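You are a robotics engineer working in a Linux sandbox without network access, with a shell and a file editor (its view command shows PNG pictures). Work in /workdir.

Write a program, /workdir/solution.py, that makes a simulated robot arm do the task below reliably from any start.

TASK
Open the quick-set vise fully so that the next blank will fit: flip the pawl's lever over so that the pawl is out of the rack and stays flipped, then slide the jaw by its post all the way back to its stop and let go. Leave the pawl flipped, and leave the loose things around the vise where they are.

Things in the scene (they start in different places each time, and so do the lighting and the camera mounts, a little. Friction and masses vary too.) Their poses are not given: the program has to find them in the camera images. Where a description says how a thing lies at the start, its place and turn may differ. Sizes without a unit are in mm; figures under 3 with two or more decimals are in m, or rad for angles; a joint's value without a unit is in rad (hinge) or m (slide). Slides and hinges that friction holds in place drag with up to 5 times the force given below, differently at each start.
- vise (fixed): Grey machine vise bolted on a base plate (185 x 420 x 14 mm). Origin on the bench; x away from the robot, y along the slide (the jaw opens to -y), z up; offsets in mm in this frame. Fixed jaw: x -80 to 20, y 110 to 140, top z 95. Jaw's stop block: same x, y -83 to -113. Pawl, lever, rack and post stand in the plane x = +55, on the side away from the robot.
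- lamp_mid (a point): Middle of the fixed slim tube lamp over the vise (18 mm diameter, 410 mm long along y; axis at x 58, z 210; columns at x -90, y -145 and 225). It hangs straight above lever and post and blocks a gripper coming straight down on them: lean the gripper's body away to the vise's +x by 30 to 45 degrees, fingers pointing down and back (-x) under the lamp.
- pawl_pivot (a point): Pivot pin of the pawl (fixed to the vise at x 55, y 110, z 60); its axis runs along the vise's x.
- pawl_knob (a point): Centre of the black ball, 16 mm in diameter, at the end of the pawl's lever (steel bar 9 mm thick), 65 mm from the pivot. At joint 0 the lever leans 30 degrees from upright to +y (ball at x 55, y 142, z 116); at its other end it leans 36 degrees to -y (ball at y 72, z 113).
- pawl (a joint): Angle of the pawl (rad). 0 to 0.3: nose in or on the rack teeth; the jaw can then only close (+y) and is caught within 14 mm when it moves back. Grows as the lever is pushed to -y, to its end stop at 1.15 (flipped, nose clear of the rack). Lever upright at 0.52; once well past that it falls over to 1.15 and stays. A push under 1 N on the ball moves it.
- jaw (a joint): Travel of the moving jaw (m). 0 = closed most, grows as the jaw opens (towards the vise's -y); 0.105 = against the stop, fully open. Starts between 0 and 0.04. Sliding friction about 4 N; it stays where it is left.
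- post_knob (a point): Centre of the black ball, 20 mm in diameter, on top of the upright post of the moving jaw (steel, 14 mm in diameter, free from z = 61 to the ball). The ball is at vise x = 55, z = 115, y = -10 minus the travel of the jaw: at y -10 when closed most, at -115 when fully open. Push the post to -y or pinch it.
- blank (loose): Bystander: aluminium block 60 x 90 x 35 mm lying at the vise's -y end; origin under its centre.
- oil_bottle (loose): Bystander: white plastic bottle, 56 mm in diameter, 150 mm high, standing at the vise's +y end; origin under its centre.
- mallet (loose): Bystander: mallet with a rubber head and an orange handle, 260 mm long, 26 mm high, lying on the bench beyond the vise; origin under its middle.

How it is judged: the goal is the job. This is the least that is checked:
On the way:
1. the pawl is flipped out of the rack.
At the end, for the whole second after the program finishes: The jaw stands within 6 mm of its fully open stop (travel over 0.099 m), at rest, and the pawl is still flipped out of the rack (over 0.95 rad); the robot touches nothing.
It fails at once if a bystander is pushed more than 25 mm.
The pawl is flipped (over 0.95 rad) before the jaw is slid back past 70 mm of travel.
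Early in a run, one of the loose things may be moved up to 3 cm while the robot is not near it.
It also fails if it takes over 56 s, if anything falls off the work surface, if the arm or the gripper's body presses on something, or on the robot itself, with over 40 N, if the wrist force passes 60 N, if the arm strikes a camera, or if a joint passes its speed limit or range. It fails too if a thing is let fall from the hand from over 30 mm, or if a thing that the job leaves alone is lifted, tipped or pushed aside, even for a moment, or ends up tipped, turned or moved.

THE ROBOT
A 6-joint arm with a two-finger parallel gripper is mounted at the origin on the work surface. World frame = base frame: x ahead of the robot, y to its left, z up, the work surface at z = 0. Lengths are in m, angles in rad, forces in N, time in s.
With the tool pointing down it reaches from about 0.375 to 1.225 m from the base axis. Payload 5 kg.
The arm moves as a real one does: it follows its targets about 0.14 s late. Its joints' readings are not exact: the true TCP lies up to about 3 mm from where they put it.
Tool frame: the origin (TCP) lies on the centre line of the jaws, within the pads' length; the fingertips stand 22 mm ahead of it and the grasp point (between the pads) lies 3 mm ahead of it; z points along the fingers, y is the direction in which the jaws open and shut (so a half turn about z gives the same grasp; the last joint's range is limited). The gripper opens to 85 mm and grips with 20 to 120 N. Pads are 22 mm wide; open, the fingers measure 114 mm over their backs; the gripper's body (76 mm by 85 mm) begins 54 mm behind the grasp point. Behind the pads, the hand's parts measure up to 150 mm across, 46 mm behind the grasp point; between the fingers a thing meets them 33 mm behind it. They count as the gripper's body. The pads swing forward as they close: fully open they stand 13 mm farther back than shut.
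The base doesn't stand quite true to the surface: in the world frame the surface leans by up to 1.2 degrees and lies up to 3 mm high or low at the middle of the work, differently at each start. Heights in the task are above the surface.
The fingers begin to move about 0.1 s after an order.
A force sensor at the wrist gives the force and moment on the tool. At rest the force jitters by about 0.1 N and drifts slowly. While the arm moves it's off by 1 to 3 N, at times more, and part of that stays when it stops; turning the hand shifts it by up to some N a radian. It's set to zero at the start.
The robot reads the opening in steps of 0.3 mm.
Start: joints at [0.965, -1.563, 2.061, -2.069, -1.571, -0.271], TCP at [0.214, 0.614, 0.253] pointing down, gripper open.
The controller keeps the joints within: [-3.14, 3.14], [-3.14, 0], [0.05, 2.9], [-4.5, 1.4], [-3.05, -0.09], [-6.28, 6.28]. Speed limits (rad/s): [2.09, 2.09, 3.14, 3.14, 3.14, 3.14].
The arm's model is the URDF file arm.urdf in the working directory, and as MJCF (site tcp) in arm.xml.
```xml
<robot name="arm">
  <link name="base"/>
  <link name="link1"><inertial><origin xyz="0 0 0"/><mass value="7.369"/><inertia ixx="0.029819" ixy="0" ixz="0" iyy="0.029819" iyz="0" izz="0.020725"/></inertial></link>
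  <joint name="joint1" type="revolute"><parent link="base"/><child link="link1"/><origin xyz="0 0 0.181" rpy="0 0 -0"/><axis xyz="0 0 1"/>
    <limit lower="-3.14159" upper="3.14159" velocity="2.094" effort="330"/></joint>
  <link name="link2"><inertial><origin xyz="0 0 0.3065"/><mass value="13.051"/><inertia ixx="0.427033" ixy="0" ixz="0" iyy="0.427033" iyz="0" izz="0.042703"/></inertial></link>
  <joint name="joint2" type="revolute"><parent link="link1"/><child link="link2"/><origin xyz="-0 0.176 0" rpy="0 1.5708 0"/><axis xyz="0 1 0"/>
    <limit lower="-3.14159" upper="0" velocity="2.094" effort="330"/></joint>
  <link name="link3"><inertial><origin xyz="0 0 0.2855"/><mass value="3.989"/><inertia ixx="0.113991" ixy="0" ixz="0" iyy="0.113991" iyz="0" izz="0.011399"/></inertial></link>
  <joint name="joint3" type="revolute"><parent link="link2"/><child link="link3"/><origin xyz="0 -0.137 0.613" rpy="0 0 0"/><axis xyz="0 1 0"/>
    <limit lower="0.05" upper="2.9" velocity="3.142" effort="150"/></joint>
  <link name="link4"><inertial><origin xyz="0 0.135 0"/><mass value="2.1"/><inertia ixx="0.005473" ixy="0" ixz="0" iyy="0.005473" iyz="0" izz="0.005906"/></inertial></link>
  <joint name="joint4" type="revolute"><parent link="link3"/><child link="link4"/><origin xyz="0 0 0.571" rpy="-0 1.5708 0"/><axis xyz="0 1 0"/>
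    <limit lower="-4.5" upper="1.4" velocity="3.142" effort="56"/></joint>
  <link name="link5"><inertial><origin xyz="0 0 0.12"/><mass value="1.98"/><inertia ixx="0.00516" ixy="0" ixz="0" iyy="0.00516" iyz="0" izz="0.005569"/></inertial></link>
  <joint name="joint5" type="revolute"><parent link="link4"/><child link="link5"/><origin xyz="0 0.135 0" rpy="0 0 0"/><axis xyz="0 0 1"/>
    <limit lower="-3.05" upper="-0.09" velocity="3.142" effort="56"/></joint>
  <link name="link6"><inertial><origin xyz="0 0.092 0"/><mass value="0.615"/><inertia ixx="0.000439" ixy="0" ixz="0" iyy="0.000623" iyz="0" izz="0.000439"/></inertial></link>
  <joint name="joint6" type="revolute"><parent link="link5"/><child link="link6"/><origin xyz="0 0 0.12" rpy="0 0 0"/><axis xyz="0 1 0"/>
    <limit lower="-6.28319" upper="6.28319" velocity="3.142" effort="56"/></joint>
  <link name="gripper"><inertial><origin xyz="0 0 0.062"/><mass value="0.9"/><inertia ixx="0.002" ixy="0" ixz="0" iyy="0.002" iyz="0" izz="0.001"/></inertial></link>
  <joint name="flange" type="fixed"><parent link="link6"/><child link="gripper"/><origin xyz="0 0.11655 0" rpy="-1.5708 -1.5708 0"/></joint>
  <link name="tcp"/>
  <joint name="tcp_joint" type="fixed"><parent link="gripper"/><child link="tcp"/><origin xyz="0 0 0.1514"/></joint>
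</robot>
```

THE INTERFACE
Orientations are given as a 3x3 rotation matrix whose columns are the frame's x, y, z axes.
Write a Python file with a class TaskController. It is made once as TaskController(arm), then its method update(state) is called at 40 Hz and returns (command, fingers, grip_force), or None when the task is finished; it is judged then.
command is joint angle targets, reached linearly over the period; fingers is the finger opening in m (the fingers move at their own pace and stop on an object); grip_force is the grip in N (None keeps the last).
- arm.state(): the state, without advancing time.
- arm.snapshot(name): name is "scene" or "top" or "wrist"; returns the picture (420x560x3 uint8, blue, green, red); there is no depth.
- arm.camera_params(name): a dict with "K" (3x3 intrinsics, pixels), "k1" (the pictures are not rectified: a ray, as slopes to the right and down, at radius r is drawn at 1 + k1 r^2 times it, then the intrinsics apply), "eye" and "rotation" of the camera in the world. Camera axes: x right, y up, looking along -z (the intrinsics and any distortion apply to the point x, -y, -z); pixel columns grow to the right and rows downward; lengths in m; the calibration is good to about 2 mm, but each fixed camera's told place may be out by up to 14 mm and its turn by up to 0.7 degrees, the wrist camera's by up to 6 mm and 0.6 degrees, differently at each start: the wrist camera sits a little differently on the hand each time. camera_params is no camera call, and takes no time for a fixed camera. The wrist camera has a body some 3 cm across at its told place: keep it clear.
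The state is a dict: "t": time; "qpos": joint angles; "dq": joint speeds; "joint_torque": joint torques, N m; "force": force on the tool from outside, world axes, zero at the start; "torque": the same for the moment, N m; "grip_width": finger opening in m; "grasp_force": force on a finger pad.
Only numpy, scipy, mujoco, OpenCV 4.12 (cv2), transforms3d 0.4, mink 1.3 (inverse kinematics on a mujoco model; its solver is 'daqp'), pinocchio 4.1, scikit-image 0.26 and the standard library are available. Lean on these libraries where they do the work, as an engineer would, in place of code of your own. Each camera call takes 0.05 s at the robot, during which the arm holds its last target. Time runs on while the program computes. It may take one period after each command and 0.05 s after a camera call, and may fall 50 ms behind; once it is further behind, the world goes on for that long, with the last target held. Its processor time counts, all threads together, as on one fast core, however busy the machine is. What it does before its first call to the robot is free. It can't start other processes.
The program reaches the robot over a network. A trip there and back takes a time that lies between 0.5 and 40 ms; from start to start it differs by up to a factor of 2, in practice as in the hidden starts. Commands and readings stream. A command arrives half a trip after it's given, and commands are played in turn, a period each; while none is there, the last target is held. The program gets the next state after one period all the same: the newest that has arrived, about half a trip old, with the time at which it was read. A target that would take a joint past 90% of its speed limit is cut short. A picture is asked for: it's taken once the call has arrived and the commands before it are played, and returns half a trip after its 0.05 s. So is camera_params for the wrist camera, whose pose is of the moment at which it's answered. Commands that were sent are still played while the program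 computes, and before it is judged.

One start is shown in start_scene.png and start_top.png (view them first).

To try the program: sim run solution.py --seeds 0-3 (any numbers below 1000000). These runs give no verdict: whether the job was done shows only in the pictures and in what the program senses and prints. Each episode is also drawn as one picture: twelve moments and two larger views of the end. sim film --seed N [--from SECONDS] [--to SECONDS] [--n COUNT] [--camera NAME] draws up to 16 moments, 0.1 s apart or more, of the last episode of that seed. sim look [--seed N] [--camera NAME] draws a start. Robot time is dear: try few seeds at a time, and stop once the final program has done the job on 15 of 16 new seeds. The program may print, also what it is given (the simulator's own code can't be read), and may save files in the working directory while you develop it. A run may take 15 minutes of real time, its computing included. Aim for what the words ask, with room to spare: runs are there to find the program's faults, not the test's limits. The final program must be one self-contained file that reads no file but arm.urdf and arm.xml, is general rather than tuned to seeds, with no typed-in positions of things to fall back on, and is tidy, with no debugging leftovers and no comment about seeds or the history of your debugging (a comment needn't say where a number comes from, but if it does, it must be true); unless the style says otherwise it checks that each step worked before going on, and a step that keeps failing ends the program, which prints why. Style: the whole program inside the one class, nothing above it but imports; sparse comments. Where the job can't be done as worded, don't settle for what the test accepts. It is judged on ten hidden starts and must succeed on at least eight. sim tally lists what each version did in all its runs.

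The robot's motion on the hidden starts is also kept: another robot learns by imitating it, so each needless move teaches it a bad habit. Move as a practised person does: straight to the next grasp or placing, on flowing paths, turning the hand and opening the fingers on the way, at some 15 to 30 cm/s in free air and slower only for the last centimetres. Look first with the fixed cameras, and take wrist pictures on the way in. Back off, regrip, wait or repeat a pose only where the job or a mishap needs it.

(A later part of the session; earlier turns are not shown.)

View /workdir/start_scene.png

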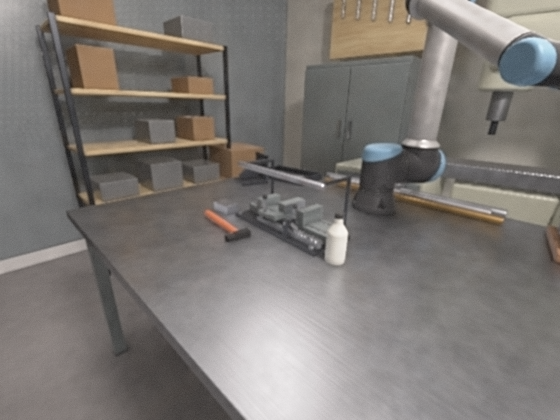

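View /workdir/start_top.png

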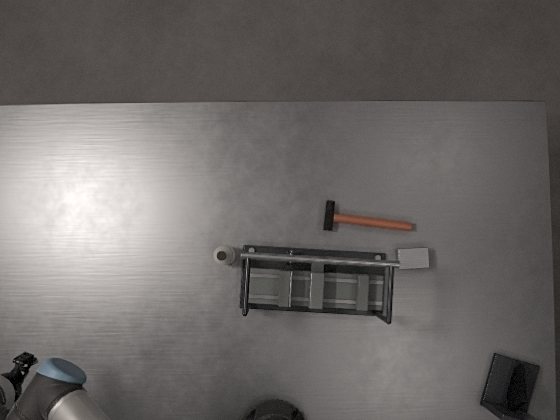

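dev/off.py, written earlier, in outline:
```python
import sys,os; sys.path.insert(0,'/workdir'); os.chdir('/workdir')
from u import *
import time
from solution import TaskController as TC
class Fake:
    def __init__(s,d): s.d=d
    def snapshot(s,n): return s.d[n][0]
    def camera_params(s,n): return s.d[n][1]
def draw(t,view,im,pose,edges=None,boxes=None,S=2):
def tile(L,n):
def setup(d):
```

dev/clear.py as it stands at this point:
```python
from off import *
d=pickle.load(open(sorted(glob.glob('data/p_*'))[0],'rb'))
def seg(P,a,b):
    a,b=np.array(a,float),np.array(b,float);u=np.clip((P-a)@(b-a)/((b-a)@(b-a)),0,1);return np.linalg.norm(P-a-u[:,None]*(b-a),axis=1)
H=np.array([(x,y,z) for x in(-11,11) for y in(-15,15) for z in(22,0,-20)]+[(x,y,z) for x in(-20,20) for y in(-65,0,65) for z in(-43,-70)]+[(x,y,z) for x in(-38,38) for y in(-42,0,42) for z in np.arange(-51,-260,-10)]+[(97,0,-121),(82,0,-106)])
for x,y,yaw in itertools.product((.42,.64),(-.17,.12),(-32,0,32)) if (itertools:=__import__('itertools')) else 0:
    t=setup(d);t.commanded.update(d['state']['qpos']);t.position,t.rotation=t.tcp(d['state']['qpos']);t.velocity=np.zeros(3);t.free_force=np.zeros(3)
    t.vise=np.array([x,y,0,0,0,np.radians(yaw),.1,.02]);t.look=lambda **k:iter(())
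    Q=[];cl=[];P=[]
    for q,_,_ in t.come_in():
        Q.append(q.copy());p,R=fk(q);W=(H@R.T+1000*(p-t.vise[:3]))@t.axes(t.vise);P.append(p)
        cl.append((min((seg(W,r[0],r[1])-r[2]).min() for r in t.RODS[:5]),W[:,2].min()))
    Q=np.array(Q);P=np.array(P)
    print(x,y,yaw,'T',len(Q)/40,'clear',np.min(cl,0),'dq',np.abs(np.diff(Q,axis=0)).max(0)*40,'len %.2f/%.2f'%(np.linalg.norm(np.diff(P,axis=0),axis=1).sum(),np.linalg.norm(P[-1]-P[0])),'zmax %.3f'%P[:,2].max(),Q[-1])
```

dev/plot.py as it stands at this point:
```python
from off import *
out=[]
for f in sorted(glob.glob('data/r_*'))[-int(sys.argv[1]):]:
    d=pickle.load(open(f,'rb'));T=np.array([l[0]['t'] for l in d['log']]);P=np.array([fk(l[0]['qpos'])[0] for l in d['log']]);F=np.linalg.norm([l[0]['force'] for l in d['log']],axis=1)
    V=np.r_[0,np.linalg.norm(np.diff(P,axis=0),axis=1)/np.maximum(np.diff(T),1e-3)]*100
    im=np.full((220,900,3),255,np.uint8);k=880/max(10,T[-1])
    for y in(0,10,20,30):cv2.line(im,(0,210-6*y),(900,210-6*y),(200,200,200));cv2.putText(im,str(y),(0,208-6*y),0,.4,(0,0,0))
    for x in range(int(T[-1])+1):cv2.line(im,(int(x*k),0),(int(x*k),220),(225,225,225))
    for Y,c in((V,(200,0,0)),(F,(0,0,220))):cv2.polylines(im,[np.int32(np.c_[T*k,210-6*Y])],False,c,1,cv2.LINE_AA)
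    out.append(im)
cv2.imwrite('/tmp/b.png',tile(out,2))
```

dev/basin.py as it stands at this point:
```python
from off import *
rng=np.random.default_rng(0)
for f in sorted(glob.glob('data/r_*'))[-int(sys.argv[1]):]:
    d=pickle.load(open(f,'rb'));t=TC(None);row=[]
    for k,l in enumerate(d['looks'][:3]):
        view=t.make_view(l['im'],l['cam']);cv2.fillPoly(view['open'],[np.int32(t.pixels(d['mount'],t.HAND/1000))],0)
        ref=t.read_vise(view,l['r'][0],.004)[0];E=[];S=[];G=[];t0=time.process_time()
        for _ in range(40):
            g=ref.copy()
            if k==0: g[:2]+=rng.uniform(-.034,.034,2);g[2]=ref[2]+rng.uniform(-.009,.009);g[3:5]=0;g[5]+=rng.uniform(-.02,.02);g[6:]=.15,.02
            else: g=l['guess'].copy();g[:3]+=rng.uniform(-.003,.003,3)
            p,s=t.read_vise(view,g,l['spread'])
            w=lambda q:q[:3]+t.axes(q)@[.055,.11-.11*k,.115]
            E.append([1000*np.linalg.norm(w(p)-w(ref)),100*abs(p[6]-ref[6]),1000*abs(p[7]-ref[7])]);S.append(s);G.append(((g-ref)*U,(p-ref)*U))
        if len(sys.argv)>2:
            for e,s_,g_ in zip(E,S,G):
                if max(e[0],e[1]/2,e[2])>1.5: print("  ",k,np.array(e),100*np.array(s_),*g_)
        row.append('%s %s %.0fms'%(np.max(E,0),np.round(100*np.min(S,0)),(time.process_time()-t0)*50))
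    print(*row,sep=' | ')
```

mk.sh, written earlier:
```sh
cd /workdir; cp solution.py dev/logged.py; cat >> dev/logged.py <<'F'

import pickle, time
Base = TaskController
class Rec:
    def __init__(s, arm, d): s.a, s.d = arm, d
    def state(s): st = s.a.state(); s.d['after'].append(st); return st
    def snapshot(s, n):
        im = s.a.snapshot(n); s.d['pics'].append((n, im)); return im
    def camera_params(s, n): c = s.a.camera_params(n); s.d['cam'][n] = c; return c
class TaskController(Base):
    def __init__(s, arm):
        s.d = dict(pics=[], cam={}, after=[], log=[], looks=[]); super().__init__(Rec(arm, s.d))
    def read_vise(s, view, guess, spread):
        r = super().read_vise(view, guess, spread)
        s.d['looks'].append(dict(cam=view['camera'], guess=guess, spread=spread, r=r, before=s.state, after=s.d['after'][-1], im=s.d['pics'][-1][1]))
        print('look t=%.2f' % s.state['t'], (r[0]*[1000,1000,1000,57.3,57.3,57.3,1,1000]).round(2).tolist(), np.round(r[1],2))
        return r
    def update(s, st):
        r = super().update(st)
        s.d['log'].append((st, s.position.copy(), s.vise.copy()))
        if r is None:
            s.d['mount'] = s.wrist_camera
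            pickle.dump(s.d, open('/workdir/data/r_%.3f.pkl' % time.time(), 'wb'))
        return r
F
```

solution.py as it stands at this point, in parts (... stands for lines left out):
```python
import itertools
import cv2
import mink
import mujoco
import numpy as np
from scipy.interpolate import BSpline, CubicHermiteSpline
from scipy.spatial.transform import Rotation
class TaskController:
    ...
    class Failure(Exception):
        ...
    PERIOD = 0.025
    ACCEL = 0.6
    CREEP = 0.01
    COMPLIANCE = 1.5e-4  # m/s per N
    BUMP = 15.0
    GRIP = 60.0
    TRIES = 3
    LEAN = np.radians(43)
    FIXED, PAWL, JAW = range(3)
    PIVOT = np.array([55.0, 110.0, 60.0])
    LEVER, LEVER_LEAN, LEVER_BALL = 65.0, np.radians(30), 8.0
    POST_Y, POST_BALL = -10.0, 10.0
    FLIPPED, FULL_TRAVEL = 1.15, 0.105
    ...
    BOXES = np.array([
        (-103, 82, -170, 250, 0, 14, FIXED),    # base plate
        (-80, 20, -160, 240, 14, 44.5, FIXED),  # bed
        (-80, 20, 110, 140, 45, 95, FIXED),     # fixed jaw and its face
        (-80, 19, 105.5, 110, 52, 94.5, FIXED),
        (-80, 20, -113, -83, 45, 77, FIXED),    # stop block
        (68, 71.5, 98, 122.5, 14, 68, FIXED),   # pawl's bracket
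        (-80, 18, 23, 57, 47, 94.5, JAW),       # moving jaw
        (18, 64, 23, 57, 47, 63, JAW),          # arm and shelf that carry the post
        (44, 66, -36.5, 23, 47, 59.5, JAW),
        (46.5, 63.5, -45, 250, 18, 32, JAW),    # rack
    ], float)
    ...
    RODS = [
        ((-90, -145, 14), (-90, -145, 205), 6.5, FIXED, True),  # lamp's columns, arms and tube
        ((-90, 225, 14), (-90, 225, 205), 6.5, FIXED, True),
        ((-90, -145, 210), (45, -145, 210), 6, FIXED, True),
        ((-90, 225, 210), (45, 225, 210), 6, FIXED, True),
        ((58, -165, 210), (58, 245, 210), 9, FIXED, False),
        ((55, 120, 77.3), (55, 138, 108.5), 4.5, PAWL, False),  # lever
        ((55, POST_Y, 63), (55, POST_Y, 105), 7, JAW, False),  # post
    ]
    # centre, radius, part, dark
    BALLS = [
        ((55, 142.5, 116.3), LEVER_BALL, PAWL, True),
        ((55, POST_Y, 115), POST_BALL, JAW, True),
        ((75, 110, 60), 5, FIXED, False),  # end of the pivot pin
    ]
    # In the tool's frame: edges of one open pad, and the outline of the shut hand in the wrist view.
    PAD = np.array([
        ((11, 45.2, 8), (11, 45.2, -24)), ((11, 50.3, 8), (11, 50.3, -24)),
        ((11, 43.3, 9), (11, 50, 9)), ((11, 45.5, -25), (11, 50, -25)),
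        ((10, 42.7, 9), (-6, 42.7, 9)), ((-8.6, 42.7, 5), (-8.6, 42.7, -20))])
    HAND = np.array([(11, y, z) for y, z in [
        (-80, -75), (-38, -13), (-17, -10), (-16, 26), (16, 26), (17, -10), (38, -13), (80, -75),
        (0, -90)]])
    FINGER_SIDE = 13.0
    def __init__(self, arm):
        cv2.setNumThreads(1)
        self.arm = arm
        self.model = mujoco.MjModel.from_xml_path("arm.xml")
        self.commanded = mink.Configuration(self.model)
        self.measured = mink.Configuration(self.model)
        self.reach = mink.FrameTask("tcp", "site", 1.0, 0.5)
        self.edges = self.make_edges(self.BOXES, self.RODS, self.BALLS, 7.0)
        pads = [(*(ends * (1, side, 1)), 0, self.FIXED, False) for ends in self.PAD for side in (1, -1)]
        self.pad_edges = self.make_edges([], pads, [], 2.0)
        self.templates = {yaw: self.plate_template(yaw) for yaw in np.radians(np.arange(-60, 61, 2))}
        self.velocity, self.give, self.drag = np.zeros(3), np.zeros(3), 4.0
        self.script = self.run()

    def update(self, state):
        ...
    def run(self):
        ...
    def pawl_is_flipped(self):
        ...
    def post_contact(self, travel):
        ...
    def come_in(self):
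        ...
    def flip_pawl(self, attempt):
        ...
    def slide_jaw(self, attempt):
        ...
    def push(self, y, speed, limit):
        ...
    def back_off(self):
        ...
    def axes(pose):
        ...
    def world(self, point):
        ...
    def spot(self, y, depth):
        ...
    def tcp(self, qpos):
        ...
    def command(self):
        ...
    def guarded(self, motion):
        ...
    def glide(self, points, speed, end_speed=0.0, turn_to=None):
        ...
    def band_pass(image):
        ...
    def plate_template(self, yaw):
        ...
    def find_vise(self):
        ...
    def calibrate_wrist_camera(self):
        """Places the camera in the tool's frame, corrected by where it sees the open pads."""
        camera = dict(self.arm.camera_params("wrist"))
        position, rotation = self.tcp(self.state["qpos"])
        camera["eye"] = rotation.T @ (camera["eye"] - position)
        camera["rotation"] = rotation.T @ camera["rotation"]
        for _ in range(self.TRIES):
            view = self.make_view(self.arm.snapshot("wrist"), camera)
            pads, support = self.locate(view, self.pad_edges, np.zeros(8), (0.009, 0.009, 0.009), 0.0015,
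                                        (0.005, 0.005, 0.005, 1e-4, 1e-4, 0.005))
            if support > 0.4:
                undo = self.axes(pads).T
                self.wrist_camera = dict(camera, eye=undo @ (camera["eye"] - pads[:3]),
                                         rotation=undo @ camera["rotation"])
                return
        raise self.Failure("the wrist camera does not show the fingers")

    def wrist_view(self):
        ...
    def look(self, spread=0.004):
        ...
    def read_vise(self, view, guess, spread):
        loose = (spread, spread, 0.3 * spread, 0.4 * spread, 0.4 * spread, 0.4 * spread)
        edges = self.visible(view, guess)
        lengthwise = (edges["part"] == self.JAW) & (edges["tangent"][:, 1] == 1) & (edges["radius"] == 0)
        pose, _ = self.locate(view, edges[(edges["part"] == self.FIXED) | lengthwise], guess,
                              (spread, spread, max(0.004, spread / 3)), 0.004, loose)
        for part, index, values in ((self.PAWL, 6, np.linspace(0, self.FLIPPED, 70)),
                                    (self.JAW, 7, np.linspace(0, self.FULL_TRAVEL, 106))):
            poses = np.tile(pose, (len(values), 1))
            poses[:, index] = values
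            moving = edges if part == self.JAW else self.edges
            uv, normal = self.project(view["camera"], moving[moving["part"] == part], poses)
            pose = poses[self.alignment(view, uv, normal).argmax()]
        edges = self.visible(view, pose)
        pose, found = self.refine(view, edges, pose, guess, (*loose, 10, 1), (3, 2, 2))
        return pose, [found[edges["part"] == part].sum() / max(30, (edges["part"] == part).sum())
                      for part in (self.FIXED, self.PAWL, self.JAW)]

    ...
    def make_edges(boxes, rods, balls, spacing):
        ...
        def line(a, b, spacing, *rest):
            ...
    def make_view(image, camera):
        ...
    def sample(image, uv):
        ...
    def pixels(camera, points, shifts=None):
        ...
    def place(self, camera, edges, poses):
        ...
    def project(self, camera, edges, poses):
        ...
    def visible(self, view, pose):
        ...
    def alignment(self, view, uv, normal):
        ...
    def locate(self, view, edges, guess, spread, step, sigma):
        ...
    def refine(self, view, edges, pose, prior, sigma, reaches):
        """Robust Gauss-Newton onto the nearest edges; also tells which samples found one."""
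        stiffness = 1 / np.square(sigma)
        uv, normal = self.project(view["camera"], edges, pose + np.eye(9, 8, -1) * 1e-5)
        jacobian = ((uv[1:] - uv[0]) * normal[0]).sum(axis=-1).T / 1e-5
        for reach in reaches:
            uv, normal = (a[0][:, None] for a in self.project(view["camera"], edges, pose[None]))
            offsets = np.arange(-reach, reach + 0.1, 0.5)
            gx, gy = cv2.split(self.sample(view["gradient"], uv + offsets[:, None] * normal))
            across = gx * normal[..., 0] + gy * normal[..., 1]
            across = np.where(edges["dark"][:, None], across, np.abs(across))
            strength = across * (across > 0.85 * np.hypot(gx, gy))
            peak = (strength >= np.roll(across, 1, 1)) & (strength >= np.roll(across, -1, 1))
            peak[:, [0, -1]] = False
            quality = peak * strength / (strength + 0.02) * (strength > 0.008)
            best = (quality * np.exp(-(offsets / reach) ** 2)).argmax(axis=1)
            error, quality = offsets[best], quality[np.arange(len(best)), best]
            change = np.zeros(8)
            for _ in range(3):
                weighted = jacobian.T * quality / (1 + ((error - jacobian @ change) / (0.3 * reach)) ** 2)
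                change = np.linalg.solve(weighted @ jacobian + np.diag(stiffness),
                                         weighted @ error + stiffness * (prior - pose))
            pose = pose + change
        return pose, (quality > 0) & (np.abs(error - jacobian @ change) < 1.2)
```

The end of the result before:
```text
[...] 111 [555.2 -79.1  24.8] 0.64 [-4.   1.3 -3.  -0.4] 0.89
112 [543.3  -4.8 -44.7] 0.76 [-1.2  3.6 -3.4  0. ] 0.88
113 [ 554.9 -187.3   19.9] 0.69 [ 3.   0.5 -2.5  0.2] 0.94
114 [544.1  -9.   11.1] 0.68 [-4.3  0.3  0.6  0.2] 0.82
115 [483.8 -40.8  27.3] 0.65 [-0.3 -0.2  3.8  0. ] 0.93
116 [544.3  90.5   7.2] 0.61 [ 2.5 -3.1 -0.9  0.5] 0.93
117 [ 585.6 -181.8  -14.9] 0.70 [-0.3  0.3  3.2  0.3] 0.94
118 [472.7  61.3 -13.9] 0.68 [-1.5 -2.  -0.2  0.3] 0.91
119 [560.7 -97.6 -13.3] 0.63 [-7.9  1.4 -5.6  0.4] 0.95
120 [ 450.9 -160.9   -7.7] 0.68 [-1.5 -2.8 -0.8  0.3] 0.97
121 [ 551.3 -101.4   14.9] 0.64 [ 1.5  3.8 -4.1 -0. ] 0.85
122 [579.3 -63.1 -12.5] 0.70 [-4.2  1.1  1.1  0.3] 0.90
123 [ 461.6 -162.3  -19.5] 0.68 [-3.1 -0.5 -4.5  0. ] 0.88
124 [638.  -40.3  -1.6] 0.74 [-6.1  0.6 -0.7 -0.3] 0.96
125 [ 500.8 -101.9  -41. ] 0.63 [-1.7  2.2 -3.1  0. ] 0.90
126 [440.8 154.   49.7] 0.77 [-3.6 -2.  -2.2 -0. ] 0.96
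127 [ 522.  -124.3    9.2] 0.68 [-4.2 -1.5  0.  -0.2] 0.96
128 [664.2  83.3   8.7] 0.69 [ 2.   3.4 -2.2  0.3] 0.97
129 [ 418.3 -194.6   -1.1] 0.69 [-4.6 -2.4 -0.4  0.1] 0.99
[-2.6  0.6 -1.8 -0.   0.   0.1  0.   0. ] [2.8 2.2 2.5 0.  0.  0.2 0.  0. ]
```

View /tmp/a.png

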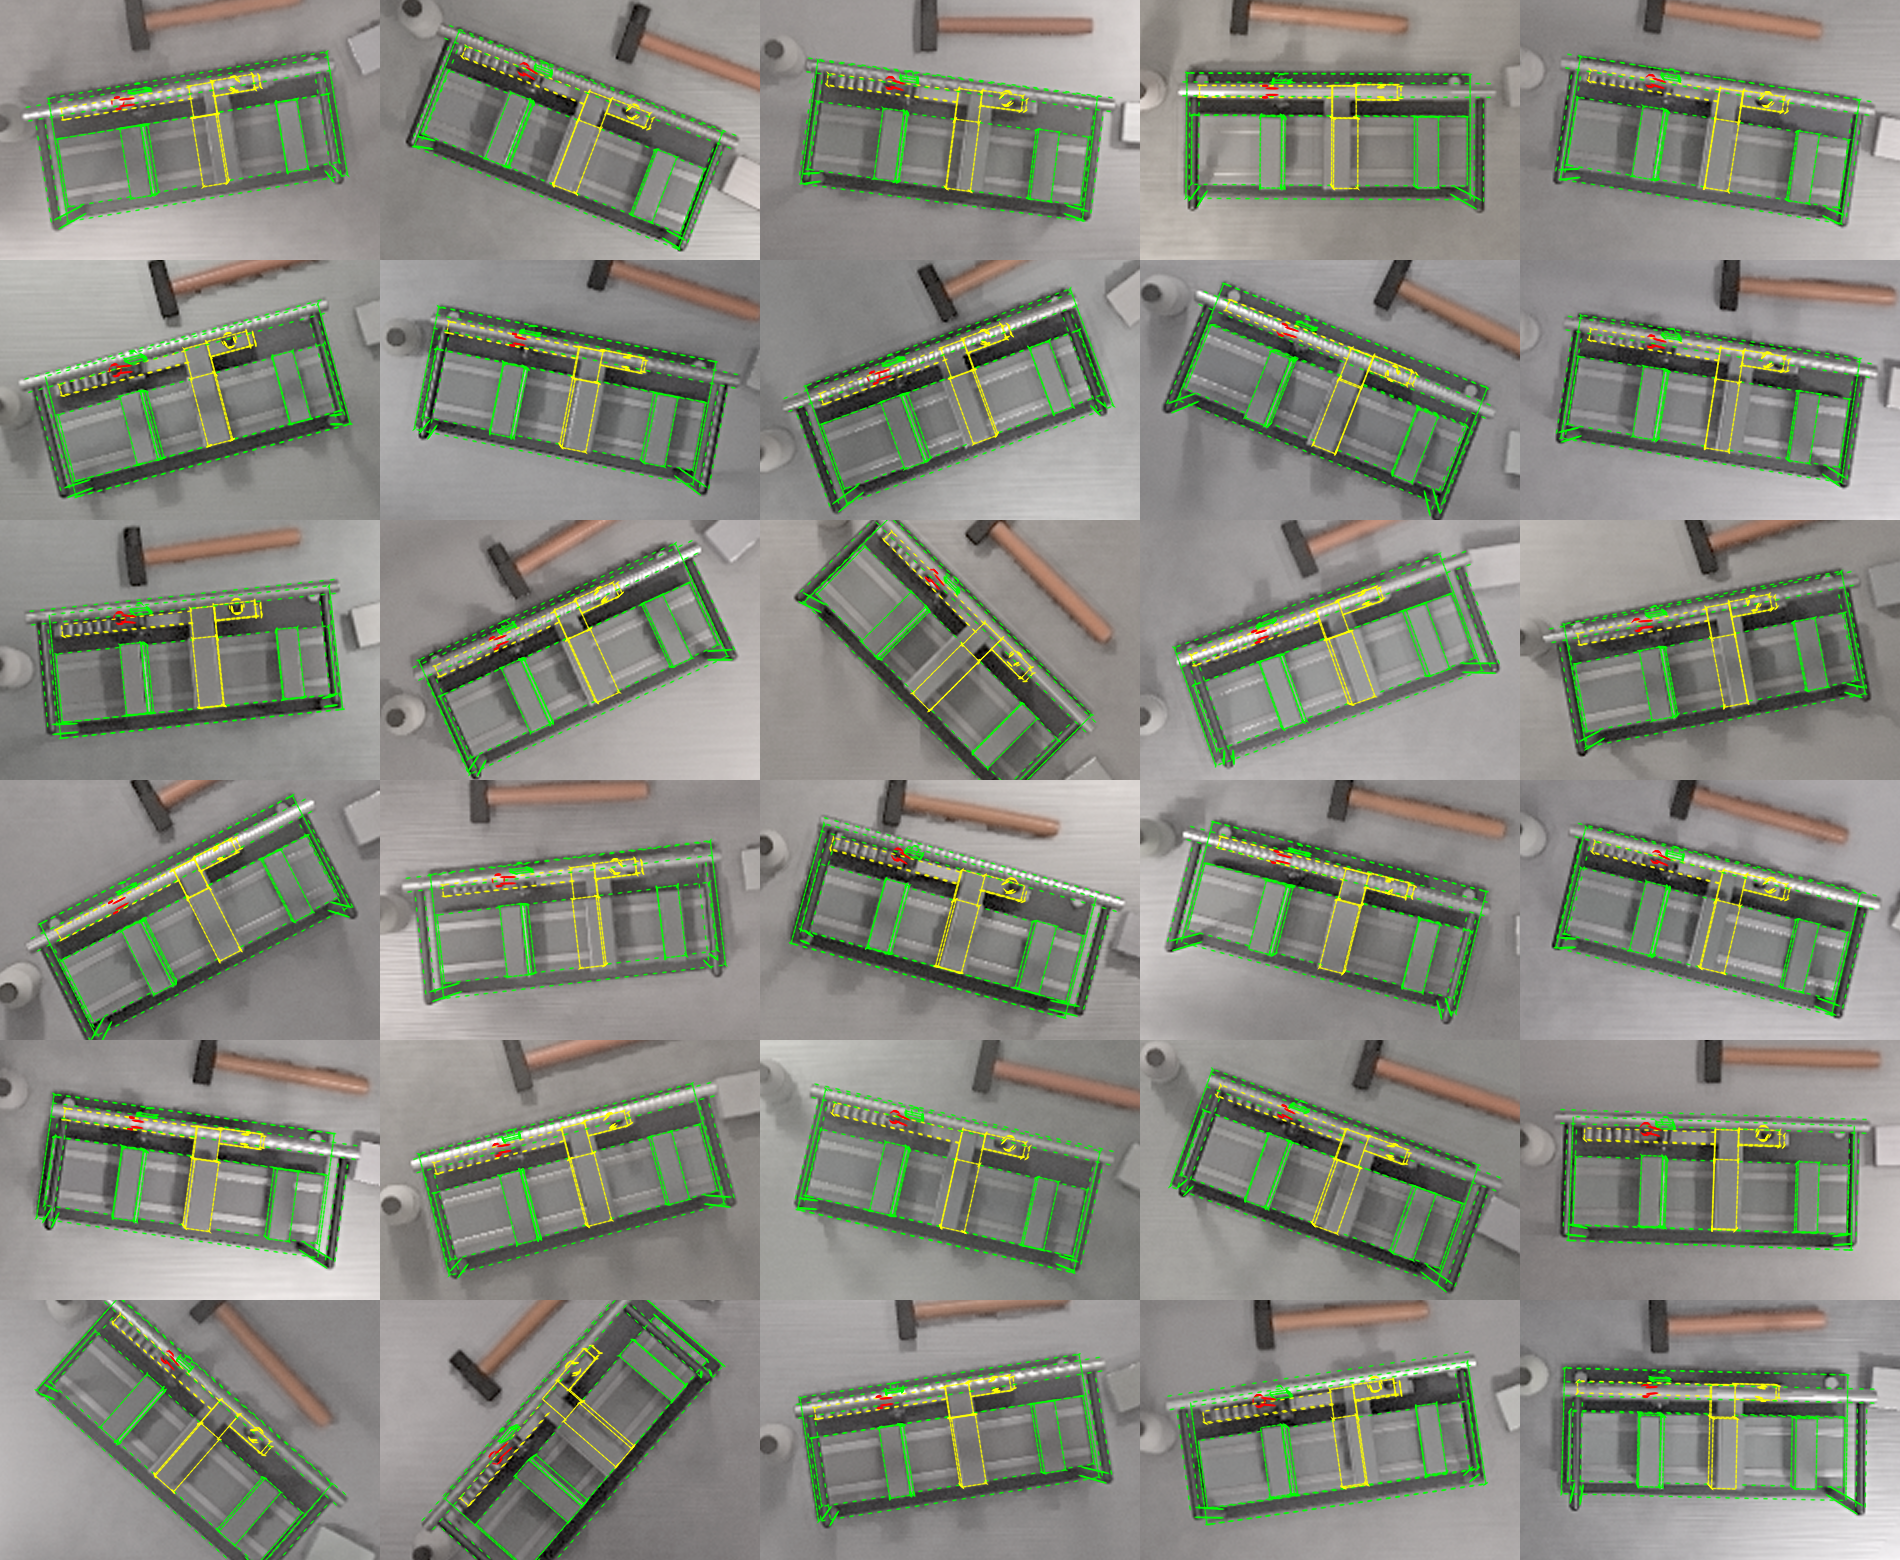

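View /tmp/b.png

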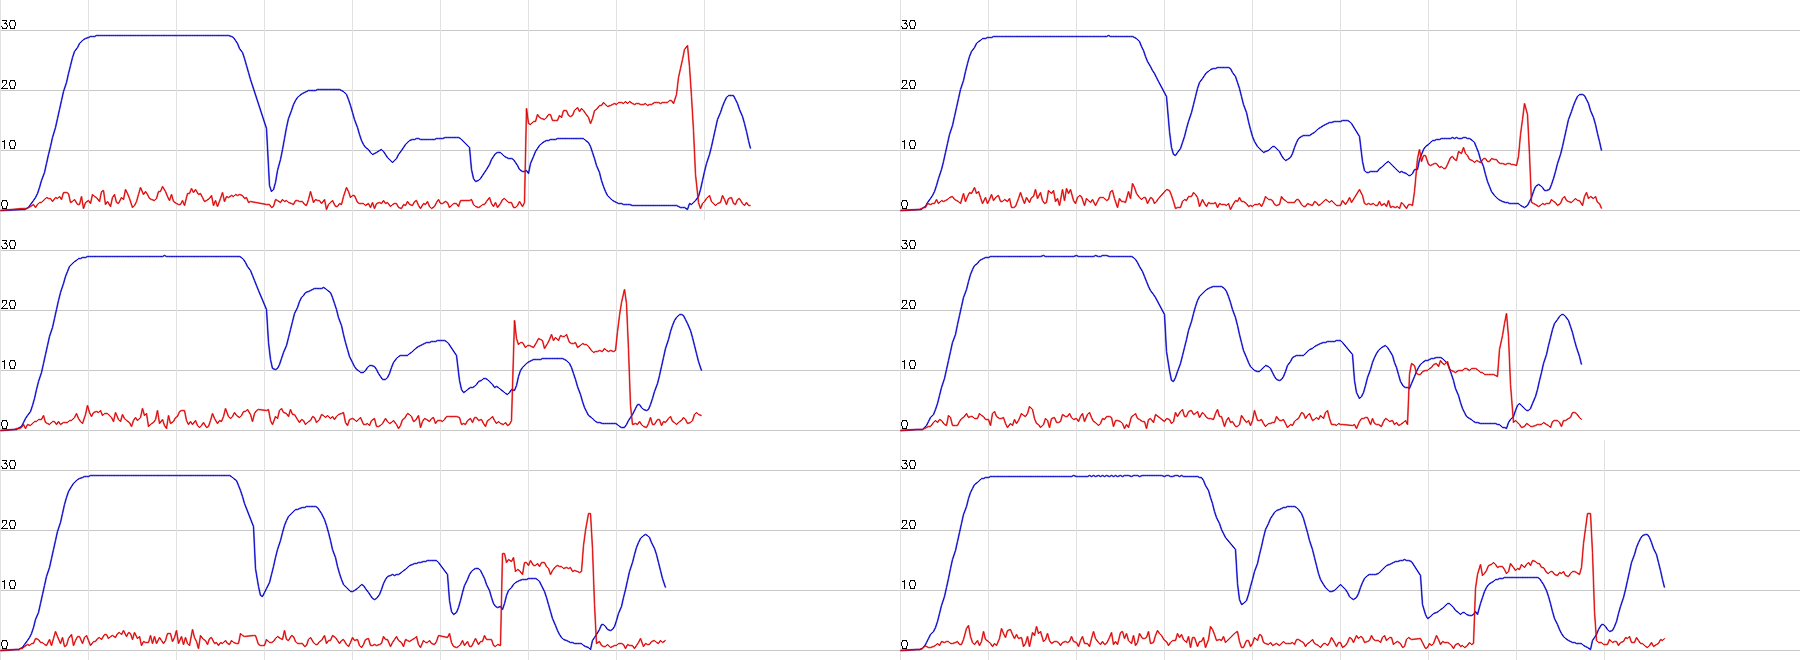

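```bash
cd /workdir; sed -i 's/np.arange(-60, 61, 2)/np.arange(-78, 79, 3)/; s/(0.009, 0.009, 0.009), 0.0015/(0.0105, 0.009, 0.009), 0.0015/' solution.py; cd dev; cat > clear.py <<'E'
from off import *
import itertools
d=pickle.load(open(sorted(glob.glob('data/p_*'))[0],'rb'))
def seg(P,a,b):
    a,b=np.array(a,float),np.array(b,float);u=np.clip((P-a)@(b-a)/((b-a)@(b-a)),0,1);return np.linalg.norm(P-a-u[:,None]*(b-a),axis=1)
H=np.array([(x,y,z) for x in(-11,11) for y in(-15,15) for z in(22,0,-20)]+[(x,y,z) for x in(-20,20) for y in(-75,0,75) for z in(-43,-70)]+[(x,y,z) for x in(-38,38) for y in(-42,0,42) for z in np.arange(-51,-260,-5)]+[(97,0,-121),(82,0,-106)])
for x,y,yaw in itertools.product((.41,.67),(-.2,.17),(-55,-30,0,55)):
    t=setup(d);t.commanded.update(d['state']['qpos']);t.position,t.rotation=t.tcp(d['state']['qpos'])
    t.vise=np.array([x,y,0,0,0,np.radians(yaw),0,.0]);t.look=lambda **k:iter(());t.back_off=t.look
    Q=[];R_=[]
    for g in (t.come_in(),itertools.chain(t.flip_pawl(0),t.slide_jaw(0))):
      cl=[]
      for q,_,_ in g:
        Q.append(q.copy());p,R=fk(q);W=(H@R.T+1000*(p-t.vise[:3]))@t.axes(t.vise)
        J=dd.xpos[2:8];A=np.vstack([np.linspace(J[i],J[i+1],12) for i in range(5)]);Av=1000*(A-t.vise[:3])@t.axes(t.vise)
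        cl.append((min((seg(W,r[0],r[1])-r[2]).min() for r in t.RODS[:5]),min((seg(Av,r[0],r[1])-r[2]).min() for r in t.RODS[:5])-65,1000*np.linalg.norm(A-[1.12,.47,.42],axis=1).min()-65))
      R_.append(np.min(cl,0))
    Q=np.array(Q)
    print(x,y,yaw,'hand/arm/scene-cam: in',R_[0],'work',R_[1],'dq %.2f'%(np.abs(np.diff(Q,axis=0)).max()*40),Q.min(0)[1:5],Q.max(0)[1:5])
E
python3 clear.py
```

```text
0.41 -0.2 -55 hand/arm/scene-cam: in [ 42.  125.4 552.7] work [ 19.7  36.  808.1] dq 0.64 [-1.7  1.6 -2.1 -1.6] [-1.2  2.1 -1.2 -1.3]
0.41 -0.2 -30 hand/arm/scene-cam: in [ 64.3 159.1 484.7] work [ 19.7  36.  694. ] dq 0.58 [-1.7  1.6 -2.1 -1.8] [-1.2  2.1 -1.2 -1.4]
0.41 -0.2 0 hand/arm/scene-cam: in [ 91.9 192.  443.6] work [ 19.7  36.  538.7] dq 0.54 [-1.6  1.7 -2.1 -2. ] [-1.3  2.1 -1.2 -1.5]
0.41 -0.2 55 hand/arm/scene-cam: in [ 91.9 192.  639.1] work [ 19.7  36.  638.7] dq 0.70 [-1.8  2.1 -2.2 -2.3] [-1.4  2.6 -1.4 -1.6]
0.41 0.17 -55 hand/arm/scene-cam: in [ 44.4 115.8 441.8] work [ 19.7  36.  527.2] dq 0.60 [-1.7  1.7 -2.1 -1.6] [-1.3  2.4 -1.4 -1.1]
0.41 0.17 -30 hand/arm/scene-cam: in [ 46.1 138.7 327.2] work [ 19.7  36.  384.5] dq 0.53 [-1.6  1.6 -2.1 -1.6] [-1.2  2.3 -1.3 -1.2]
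0.41 0.17 0 hand/arm/scene-cam: in [ 79.6 175.1 290.6] work [ 19.7  36.  305.3] dq 0.71 [-1.6  1.5 -2.1 -1.7] [-1.2  2.1 -1.2 -1.4]
0.41 0.17 55 hand/arm/scene-cam: in [ 91.9 192.  586.2] work [ 19.7  36.  457.3] dq 1.22 [-1.6  1.8 -2.1 -2.1] [-1.3  2.2 -1.3 -1.6]
0.67 -0.2 -55 hand/arm/scene-cam: in [ 40.7 118.6 450.2] work [ 19.7  36.  702. ] dq 0.62 [-1.6  0.9 -2.1 -1.6] [-0.8  2.1 -1.  -1.2]
0.67 -0.2 -30 hand/arm/scene-cam: in [ 45.7 135.1 366.1] work [ 19.7  36.  592. ] dq 0.66 [-1.6  0.9 -2.1 -1.7] [-0.8  2.1 -1.  -1.4]
0.67 -0.2 0 hand/arm/scene-cam: in [ 83.9 185.3 292.2] work [ 19.7  36.  435.5] dq 0.60 [-1.6  1.1 -2.1 -1.9] [-0.9  2.1 -1.  -1.5]
0.67 -0.2 55 hand/arm/scene-cam: in [ 91.9 192.  409.8] work [ 19.7  36.  409.9] dq 0.54 [-1.6  1.7 -2.1 -2.3] [-1.   2.1 -1.4 -1.6]
0.67 0.17 -55 hand/arm/scene-cam: in [ 43.4 123.1 303.5] work [ 19.7  36.  374.5] dq 0.53 [-1.6  1.2 -2.1 -1.6] [-0.9  2.1 -1.2 -1. ]
0.67 0.17 -30 hand/arm/scene-cam: in [ 43.5 125.1 176.5] work [ 19.7  36.  251.6] dq 0.57 [-1.6  0.9 -2.1 -1.6] [-0.8  2.1 -1.  -1.2]
0.67 0.17 0 hand/arm/scene-cam: in [ 57.7 151.   61.9] work [19.7 36.  87.1] dq 0.64 [-1.6  0.9 -2.1 -1.6] [-0.8  2.1 -1.  -1.4]
0.67 0.17 55 hand/arm/scene-cam: in [ 91.9 192.  337.8] work [ 19.7  36.  230.2] dq 0.76 [-1.6  1.4 -2.1 -2.1] [-1.   2.1 -1.2 -1.6]
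```

```bash
cd /workdir; bash dev/mk.sh; cp dev/logged.py dev/faults.py; cat >> dev/faults.py <<'E'
Logged = TaskController
class TaskController(Logged):
    miss = short = False; n = 0
    def spot(s, y, depth):
        if s.miss: depth = min(depth, -26)
        if s.short: y = max(y, -60)
        return super().spot(y, depth)
    def flip_pawl(s, attempt):
        s.miss = attempt == 0; yield from super().flip_pawl(attempt); s.miss = False
    def slide_jaw(s, attempt):
        s.short = attempt == 1; yield from super().slide_jaw(attempt); s.short = False
    def push(s, y, speed, limit):
        if s.short and speed == s.CREEP: return [0]
        return (yield from super().push(y, speed, limit))
    def read_vise(s, *a):
        s.n += 1; p, sup = super().read_vise(*a)
        return p, [0] if s.n == 3 else sup
E
sim run dev/faults.py --seeds 112; cd dev; python3 plot.py 1; ls -t ../pics | head -1
```

View /tmp/b.png

```text
seed 112: ran (15.42 s)
  peaks (forces smoothed over 0.04 s; joint_speed as a share of its limit): {'wrist_N': 19.17, 'joint_speed': 0.26}
  printed:
    look t=3.63 [524.31, -19.44, -4.51, 0.16, -0.54, -44.62, 0.13, 6.76] [0.64 0.68 0.69]
    look t=5.51 [523.64, -20.04, -3.92, 0.09, -0.54, -44.7, 0.13, 7.62] [0.6  0.32 0.55]
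    look t=5.98 [525.5, -18.51, -3.85, 0.13, -0.57, -44.63, 0.15, 7.5] [0.64 0.52 0.74]
    look t=6.46 [525.52, -18.36, -4.06, 0.17, -0.55, -44.62, 0.15, 7.4] [0.62 0.48 0.74]
    look t=8.96 [524.09, -19.19, -4.11, 0.06, -0.54, -44.66, 1.14, 6.28] [0.57 0.45 0.59]
    look t=11.13 [526.24, -18.12, -3.89, 0.14, -0.57, -44.57, 1.15, 69.71] [0.65 0.7  0.73]
    look t=14.03 [527.27, -18.09, -3.61, 0.15, -0.6, -44.55, 1.15, 105.87] [0.66 0.59 0.74]
    Done: pawl at 1.15 rad, jaw at 105.9 mm.
seed 112 drawn, picture: /workdir/pics/film_16_112.png
1 run
film_16_112.png
```

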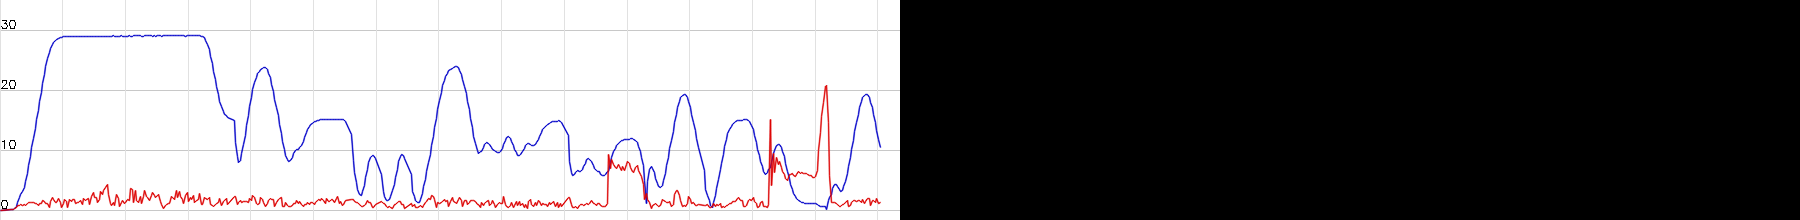

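```bash
cd /workdir/dev; cat > lever.py <<'E'
from off import *
t=TC(None);out=[]
for f in sorted(glob.glob('data/r_*'))[-int(sys.argv[1]):]:
    d=pickle.load(open(f,'rb'));row=[]
    for k,l in enumerate(d['looks']):
        view=t.make_view(l['im'],l['cam']);cv2.fillPoly(view['open'],[np.int32(t.pixels(d['mount'],t.HAND/1000))],0)
        p,s=t.read_vise(view,l['guess'],l['spread']);row.append('%.2f/%.2f'%(p[6],s[1]))
        e=t.visible(view,p);e=e[e['part']==1];c=t.project(l['cam'],e,p[None])[0][0].mean(0)
        b=cv2.copyMakeBorder(draw(t,view,l['im'],p,S=3),200,200,200,200,0);u,v=(c*3+200).astype(int);out.append(b[v-170:v+130,u-140:u+140])
    print(row)
cv2.imwrite('/tmp/a.png',tile(out,7))
E
python3 lever.py 7
```

View /tmp/a.png

```text
['0.18/0.84', '1.15/0.74', '1.16/0.57']
['0.20/0.77', '1.15/0.68', '1.15/0.75']
['0.18/0.77', '1.15/0.61', '1.16/0.66']
['0.18/0.84', '1.14/0.75', '1.14/0.68']
['0.17/0.75', '1.15/0.64', '1.15/0.70']
['0.19/0.68', '1.15/0.80', '1.16/0.68']
['0.13/0.68', '0.13/0.32', '0.15/0.52', '0.15/0.48', '1.14/0.45', '1.15/0.70', '1.15/0.59']
```

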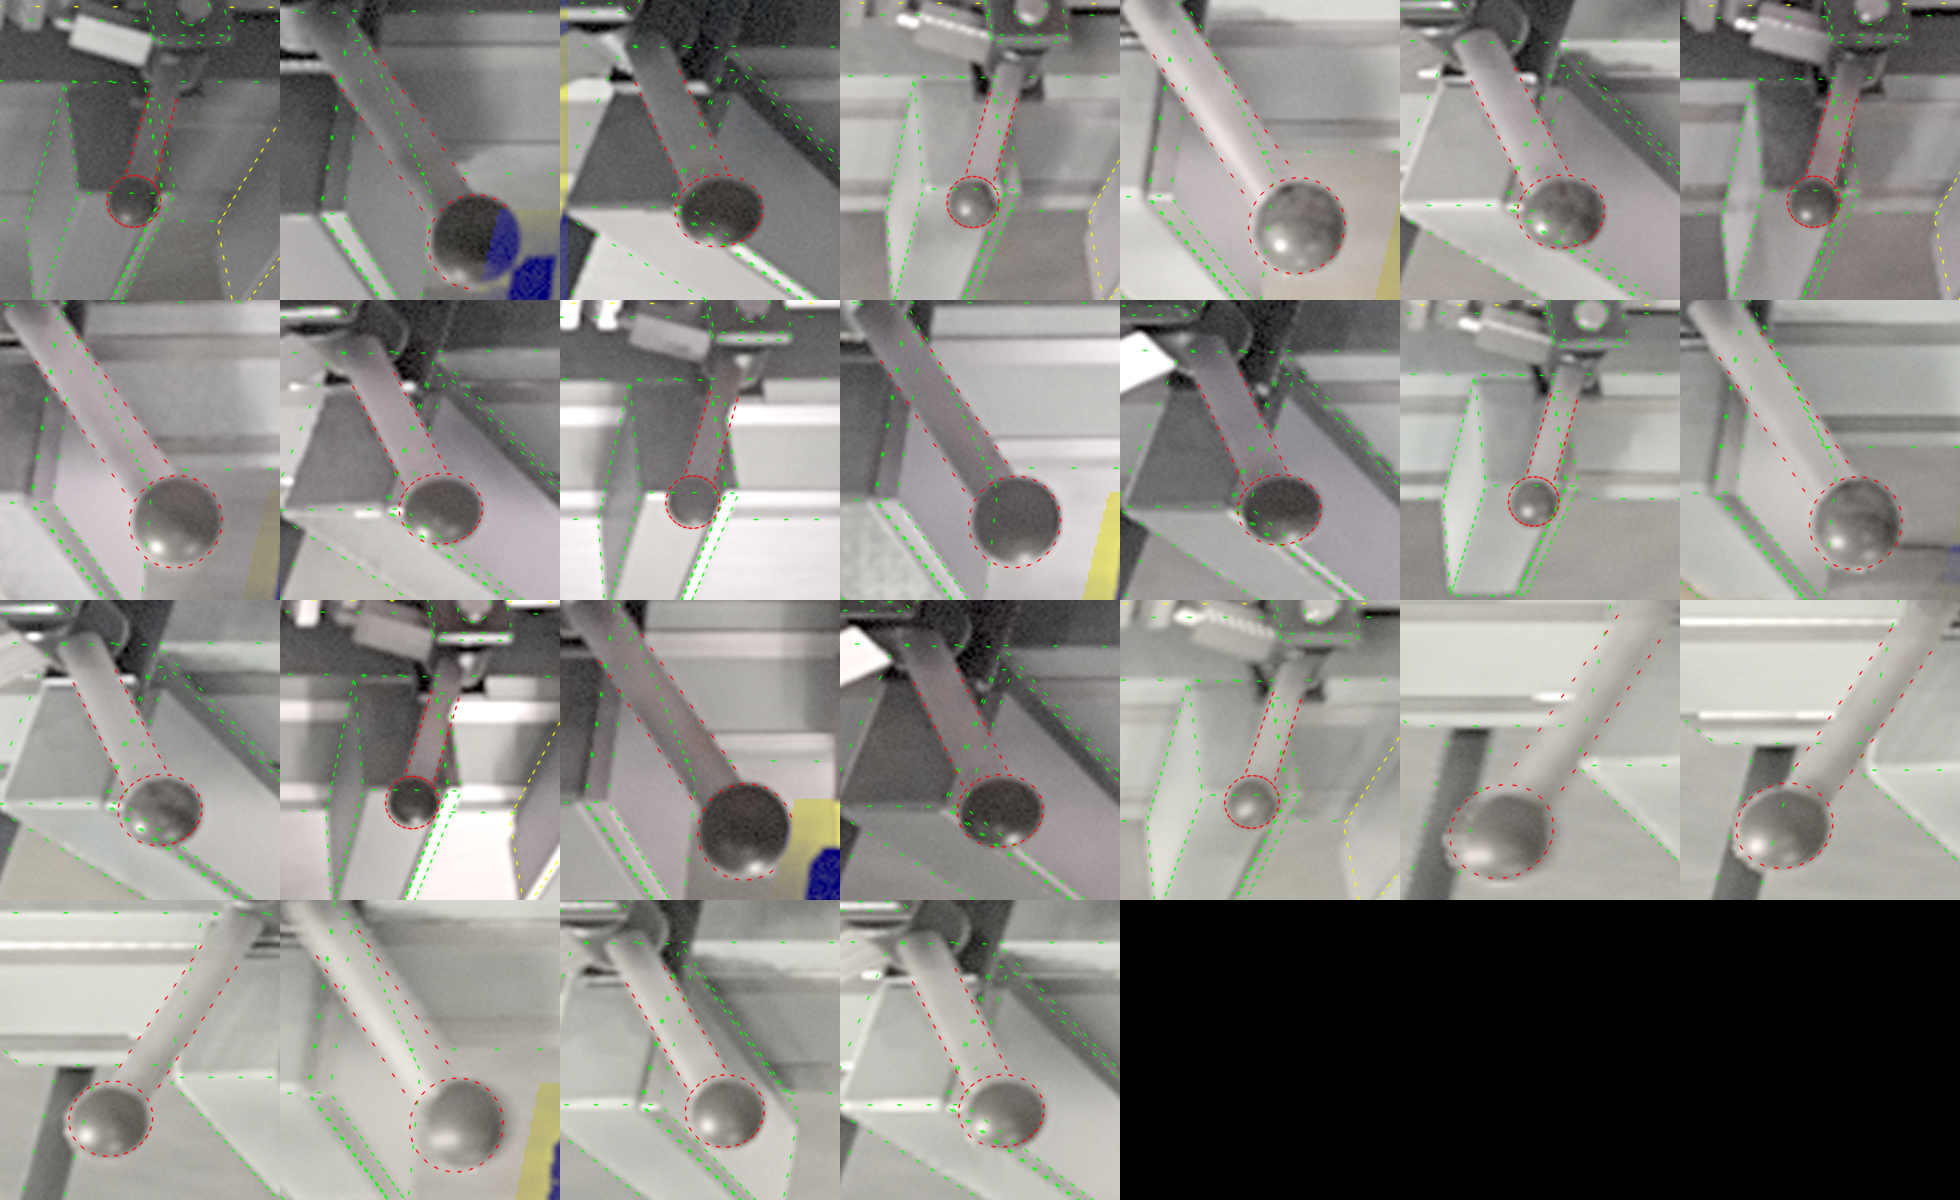

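```bash
cd /workdir; python3 - <<'E'
s=open('solution.py').read()
def rep(a,b):
    global s
    assert s.count(a)==1,a
    s=s.replace(a,b)
rep("    # centre, radius, part, dark\n","    # centre, radius as seen (the balls' rims shine), part, dark\n")
rep("116.3), LEVER_BALL, PAWL","116.3), LEVER_BALL - 0.4, PAWL")
rep("115), POST_BALL, JAW","115), POST_BALL - 0.4, JAW")
rep("(*loose, 10, 1), (3, 2, 2))","(*loose, 10, 1), (3, 3, 3))")
rep("change) < 1.2)","change) < 0.6 * reach)")
open('solution.py','w').write(s)
E
cd dev; cat > margin.py <<'E'
from off import *
t=TC(None)
for f in sorted(glob.glob('data/r_*'))[-int(sys.argv[1]):]:
    d=pickle.load(open(f,'rb'));row=[]
    for k,l in enumerate(d['looks']):
        view=t.make_view(l['im'],l['cam']);cv2.fillPoly(view['open'],[np.int32(t.pixels(d['mount'],t.HAND/1000))],0)
        p,s=t.read_vise(view,l['guess'],l['spread']);A=np.linspace(0,1.15,70);P=np.tile(p,(70,1));P[:,6]=A
        sc=t.alignment(view,*t.project(l['cam'],t.edges[t.edges['part']==1],P));far=abs(A-p[6])>.25;w=[]
        for q in P[far][::3]:
            e=t.visible(view,q);e=e[e['part']==1];w.append(t.refine(view,e,q,q,[1e-5]*6+[1,1],(3,3,3))[1].sum()/max(30,len(e)))
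        row.append('sup %.2f(%.2f) al %.2f(%.2f)'%(s[1],max(w),sc.max(),sc[far].max()))
    print(*row,sep=' | ')
E
python3 margin.py 7; python3 basin.py 7 v
```

```text
sup 0.91(0.36) al 0.34(0.04) | sup 0.83(0.39) al 0.52(0.11) | sup 0.84(0.27) al 0.49(0.15)
sup 0.91(0.41) al 0.45(0.12) | sup 0.93(0.25) al 0.60(0.08) | sup 0.93(0.30) al 0.43(0.08)
sup 0.98(0.34) al 0.45(0.02) | sup 0.93(0.34) al 0.54(0.13) | sup 0.91(0.36) al 0.49(0.14)
sup 0.84(0.32) al 0.45(0.11) | sup 0.95(0.34) al 0.64(0.12) | sup 0.89(0.34) al 0.55(0.16)
sup 0.98(0.34) al 0.52(0.07) | sup 0.89(0.30) al 0.49(0.11) | sup 0.93(0.32) al 0.45(0.12)
sup 0.82(0.23) al 0.48(0.14) | sup 0.90(0.27) al 0.64(0.08) | sup 0.89(0.30) al 0.57(0.15)
sup 0.91(0.36) al 0.47(0.06) | sup 0.52(0.30) al 0.34(0.09) | sup 0.89(0.32) al 0.41(0.09) | sup 0.84(0.39) al 0.39(0.15) | sup 0.70(0.20) al 0.61(0.09) | sup 0.98(0.30) al 0.59(0.11) | sup 0.80(0.30) al 0.42(0.12)
[0.3 0.4 0.1] [74. 89. 79.] 85ms | [0.1 0.1 0.1] [75. 83. 81.] 48ms | [0.2 0.1 0.2] [71. 82. 76.] 48ms
[0.3 0.4 0.2] [78. 91. 80.] 88ms | [0.3 0.4 0.1] [70. 93. 84.] 49ms | [0.3 0.5 0.1] [72. 93. 86.] 53ms
[0.3 0.6 0.1] [82. 95. 79.] 89ms | [0.1 0.1 0.1] [73. 91. 81.] 49ms | [0.2 0.3 0.1] [76. 91. 82.] 56ms
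[0.5 0.9 0.2] [80. 84. 72.] 90ms | [0.5 0.2 0.2] [70. 95. 71.] 49ms | [0.6 0.8 0.2] [74. 89. 78.] 54ms
[0.3 0.5 0.1] [83. 98. 83.] 94ms | [0.3 0.1 0.2] [74. 89. 81.] 52ms | [0.2 0.3 0.1] [75. 91. 87.] 52ms
[0.3 0.4 0.1] [77. 80. 75.] 91ms | [0.1 0.1 0.1] [73. 88. 79.] 50ms | [0.2 0.2 0.1] [73. 89. 76.] 56ms
   1 [0.4 0.6 1.7] [67.3 47.7 67.8] [ 3.1 -0.2 -3.   0.   0.   0.1 -2.5  1.3] [-0.2  0.2 -0.2 -0.  -0.   0.   0.6  1.7]
   1 [0.3 0.1 1.6] [67.6 50.  65.7] [-0.5  3.2 -1.1  0.   0.   0.1 -2.5  1.3] [ 0.1  0.2 -0.1 -0.  -0.   0.  -0.1  1.6]
   1 [0.2 1.3 1.8] [67.3 56.8 68.4] [ 0.3  0.9  0.4  0.   0.   0.1 -2.5  1.3] [ 0.2 -0.   0.1 -0.  -0.   0.  -1.3  1.8]
   1 [0.5 1.8 1.9] [67.6 63.6 67.4] [-2.5  0.2  1.6  0.   0.   0.1 -2.5  1.3] [ 0.4 -0.   0.2 -0.  -0.   0.1 -1.8  1.9]
   1 [0.2 0.4 1.8] [66.1 52.3 68.6] [ 2.6  2.   2.2  0.   0.   0.1 -2.5  1.3] [ 0.2 -0.   0.  -0.  -0.   0.  -0.4  1.8]
   1 [0.3 0.5 1.7] [66.8 45.5 67.7] [ 2.9  2.8 -1.6  0.   0.   0.1 -2.5  1.3] [-0.1  0.2 -0.2 -0.  -0.   0.   0.5  1.7]
   1 [0.1 0.1 2. ] [66.1 59.1 67. ] [ 1.8  2.9  2.3  0.   0.   0.1 -2.5  1.3] [ 0.1 -0.   0.  -0.  -0.   0.   0.1  2. ]
   1 [0.3 0.2 1.5] [66.8 52.3 66.7] [-1.   2.3 -1.4  0.   0.   0.1 -2.5  1.3] [-0.   0.2 -0.2 -0.  -0.   0.   0.2  1.5]
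   1 [0.2 0.2 1.6] [67.1 54.5 67.5] [-0.5  2.1 -0.8  0.   0.   0.1 -2.5  1.3] [-0.   0.1 -0.1 -0.  -0.   0.   0.2  1.6]
   1 [0.2 0.7 2. ] [66.1 52.3 66.5] [-0.9  1.7  1.8  0.   0.   0.1 -2.5  1.3] [ 0.2 -0.   0.  -0.  -0.   0.  -0.7  2. ]
   1 [0.1 0.2 1.9] [65.9 50.  67. ] [-0.8  1.3  1.2  0.   0.   0.1 -2.5  1.3] [ 0.1 -0.  -0.  -0.  -0.   0.  -0.2  1.9]
[0.2 0.5 0.1] [76. 91. 75.] 94ms | [0.8 2.9 2. ] [66. 45. 66.] 54ms | [0.2 0.2 0.1] [75. 86. 83.] 53ms
```

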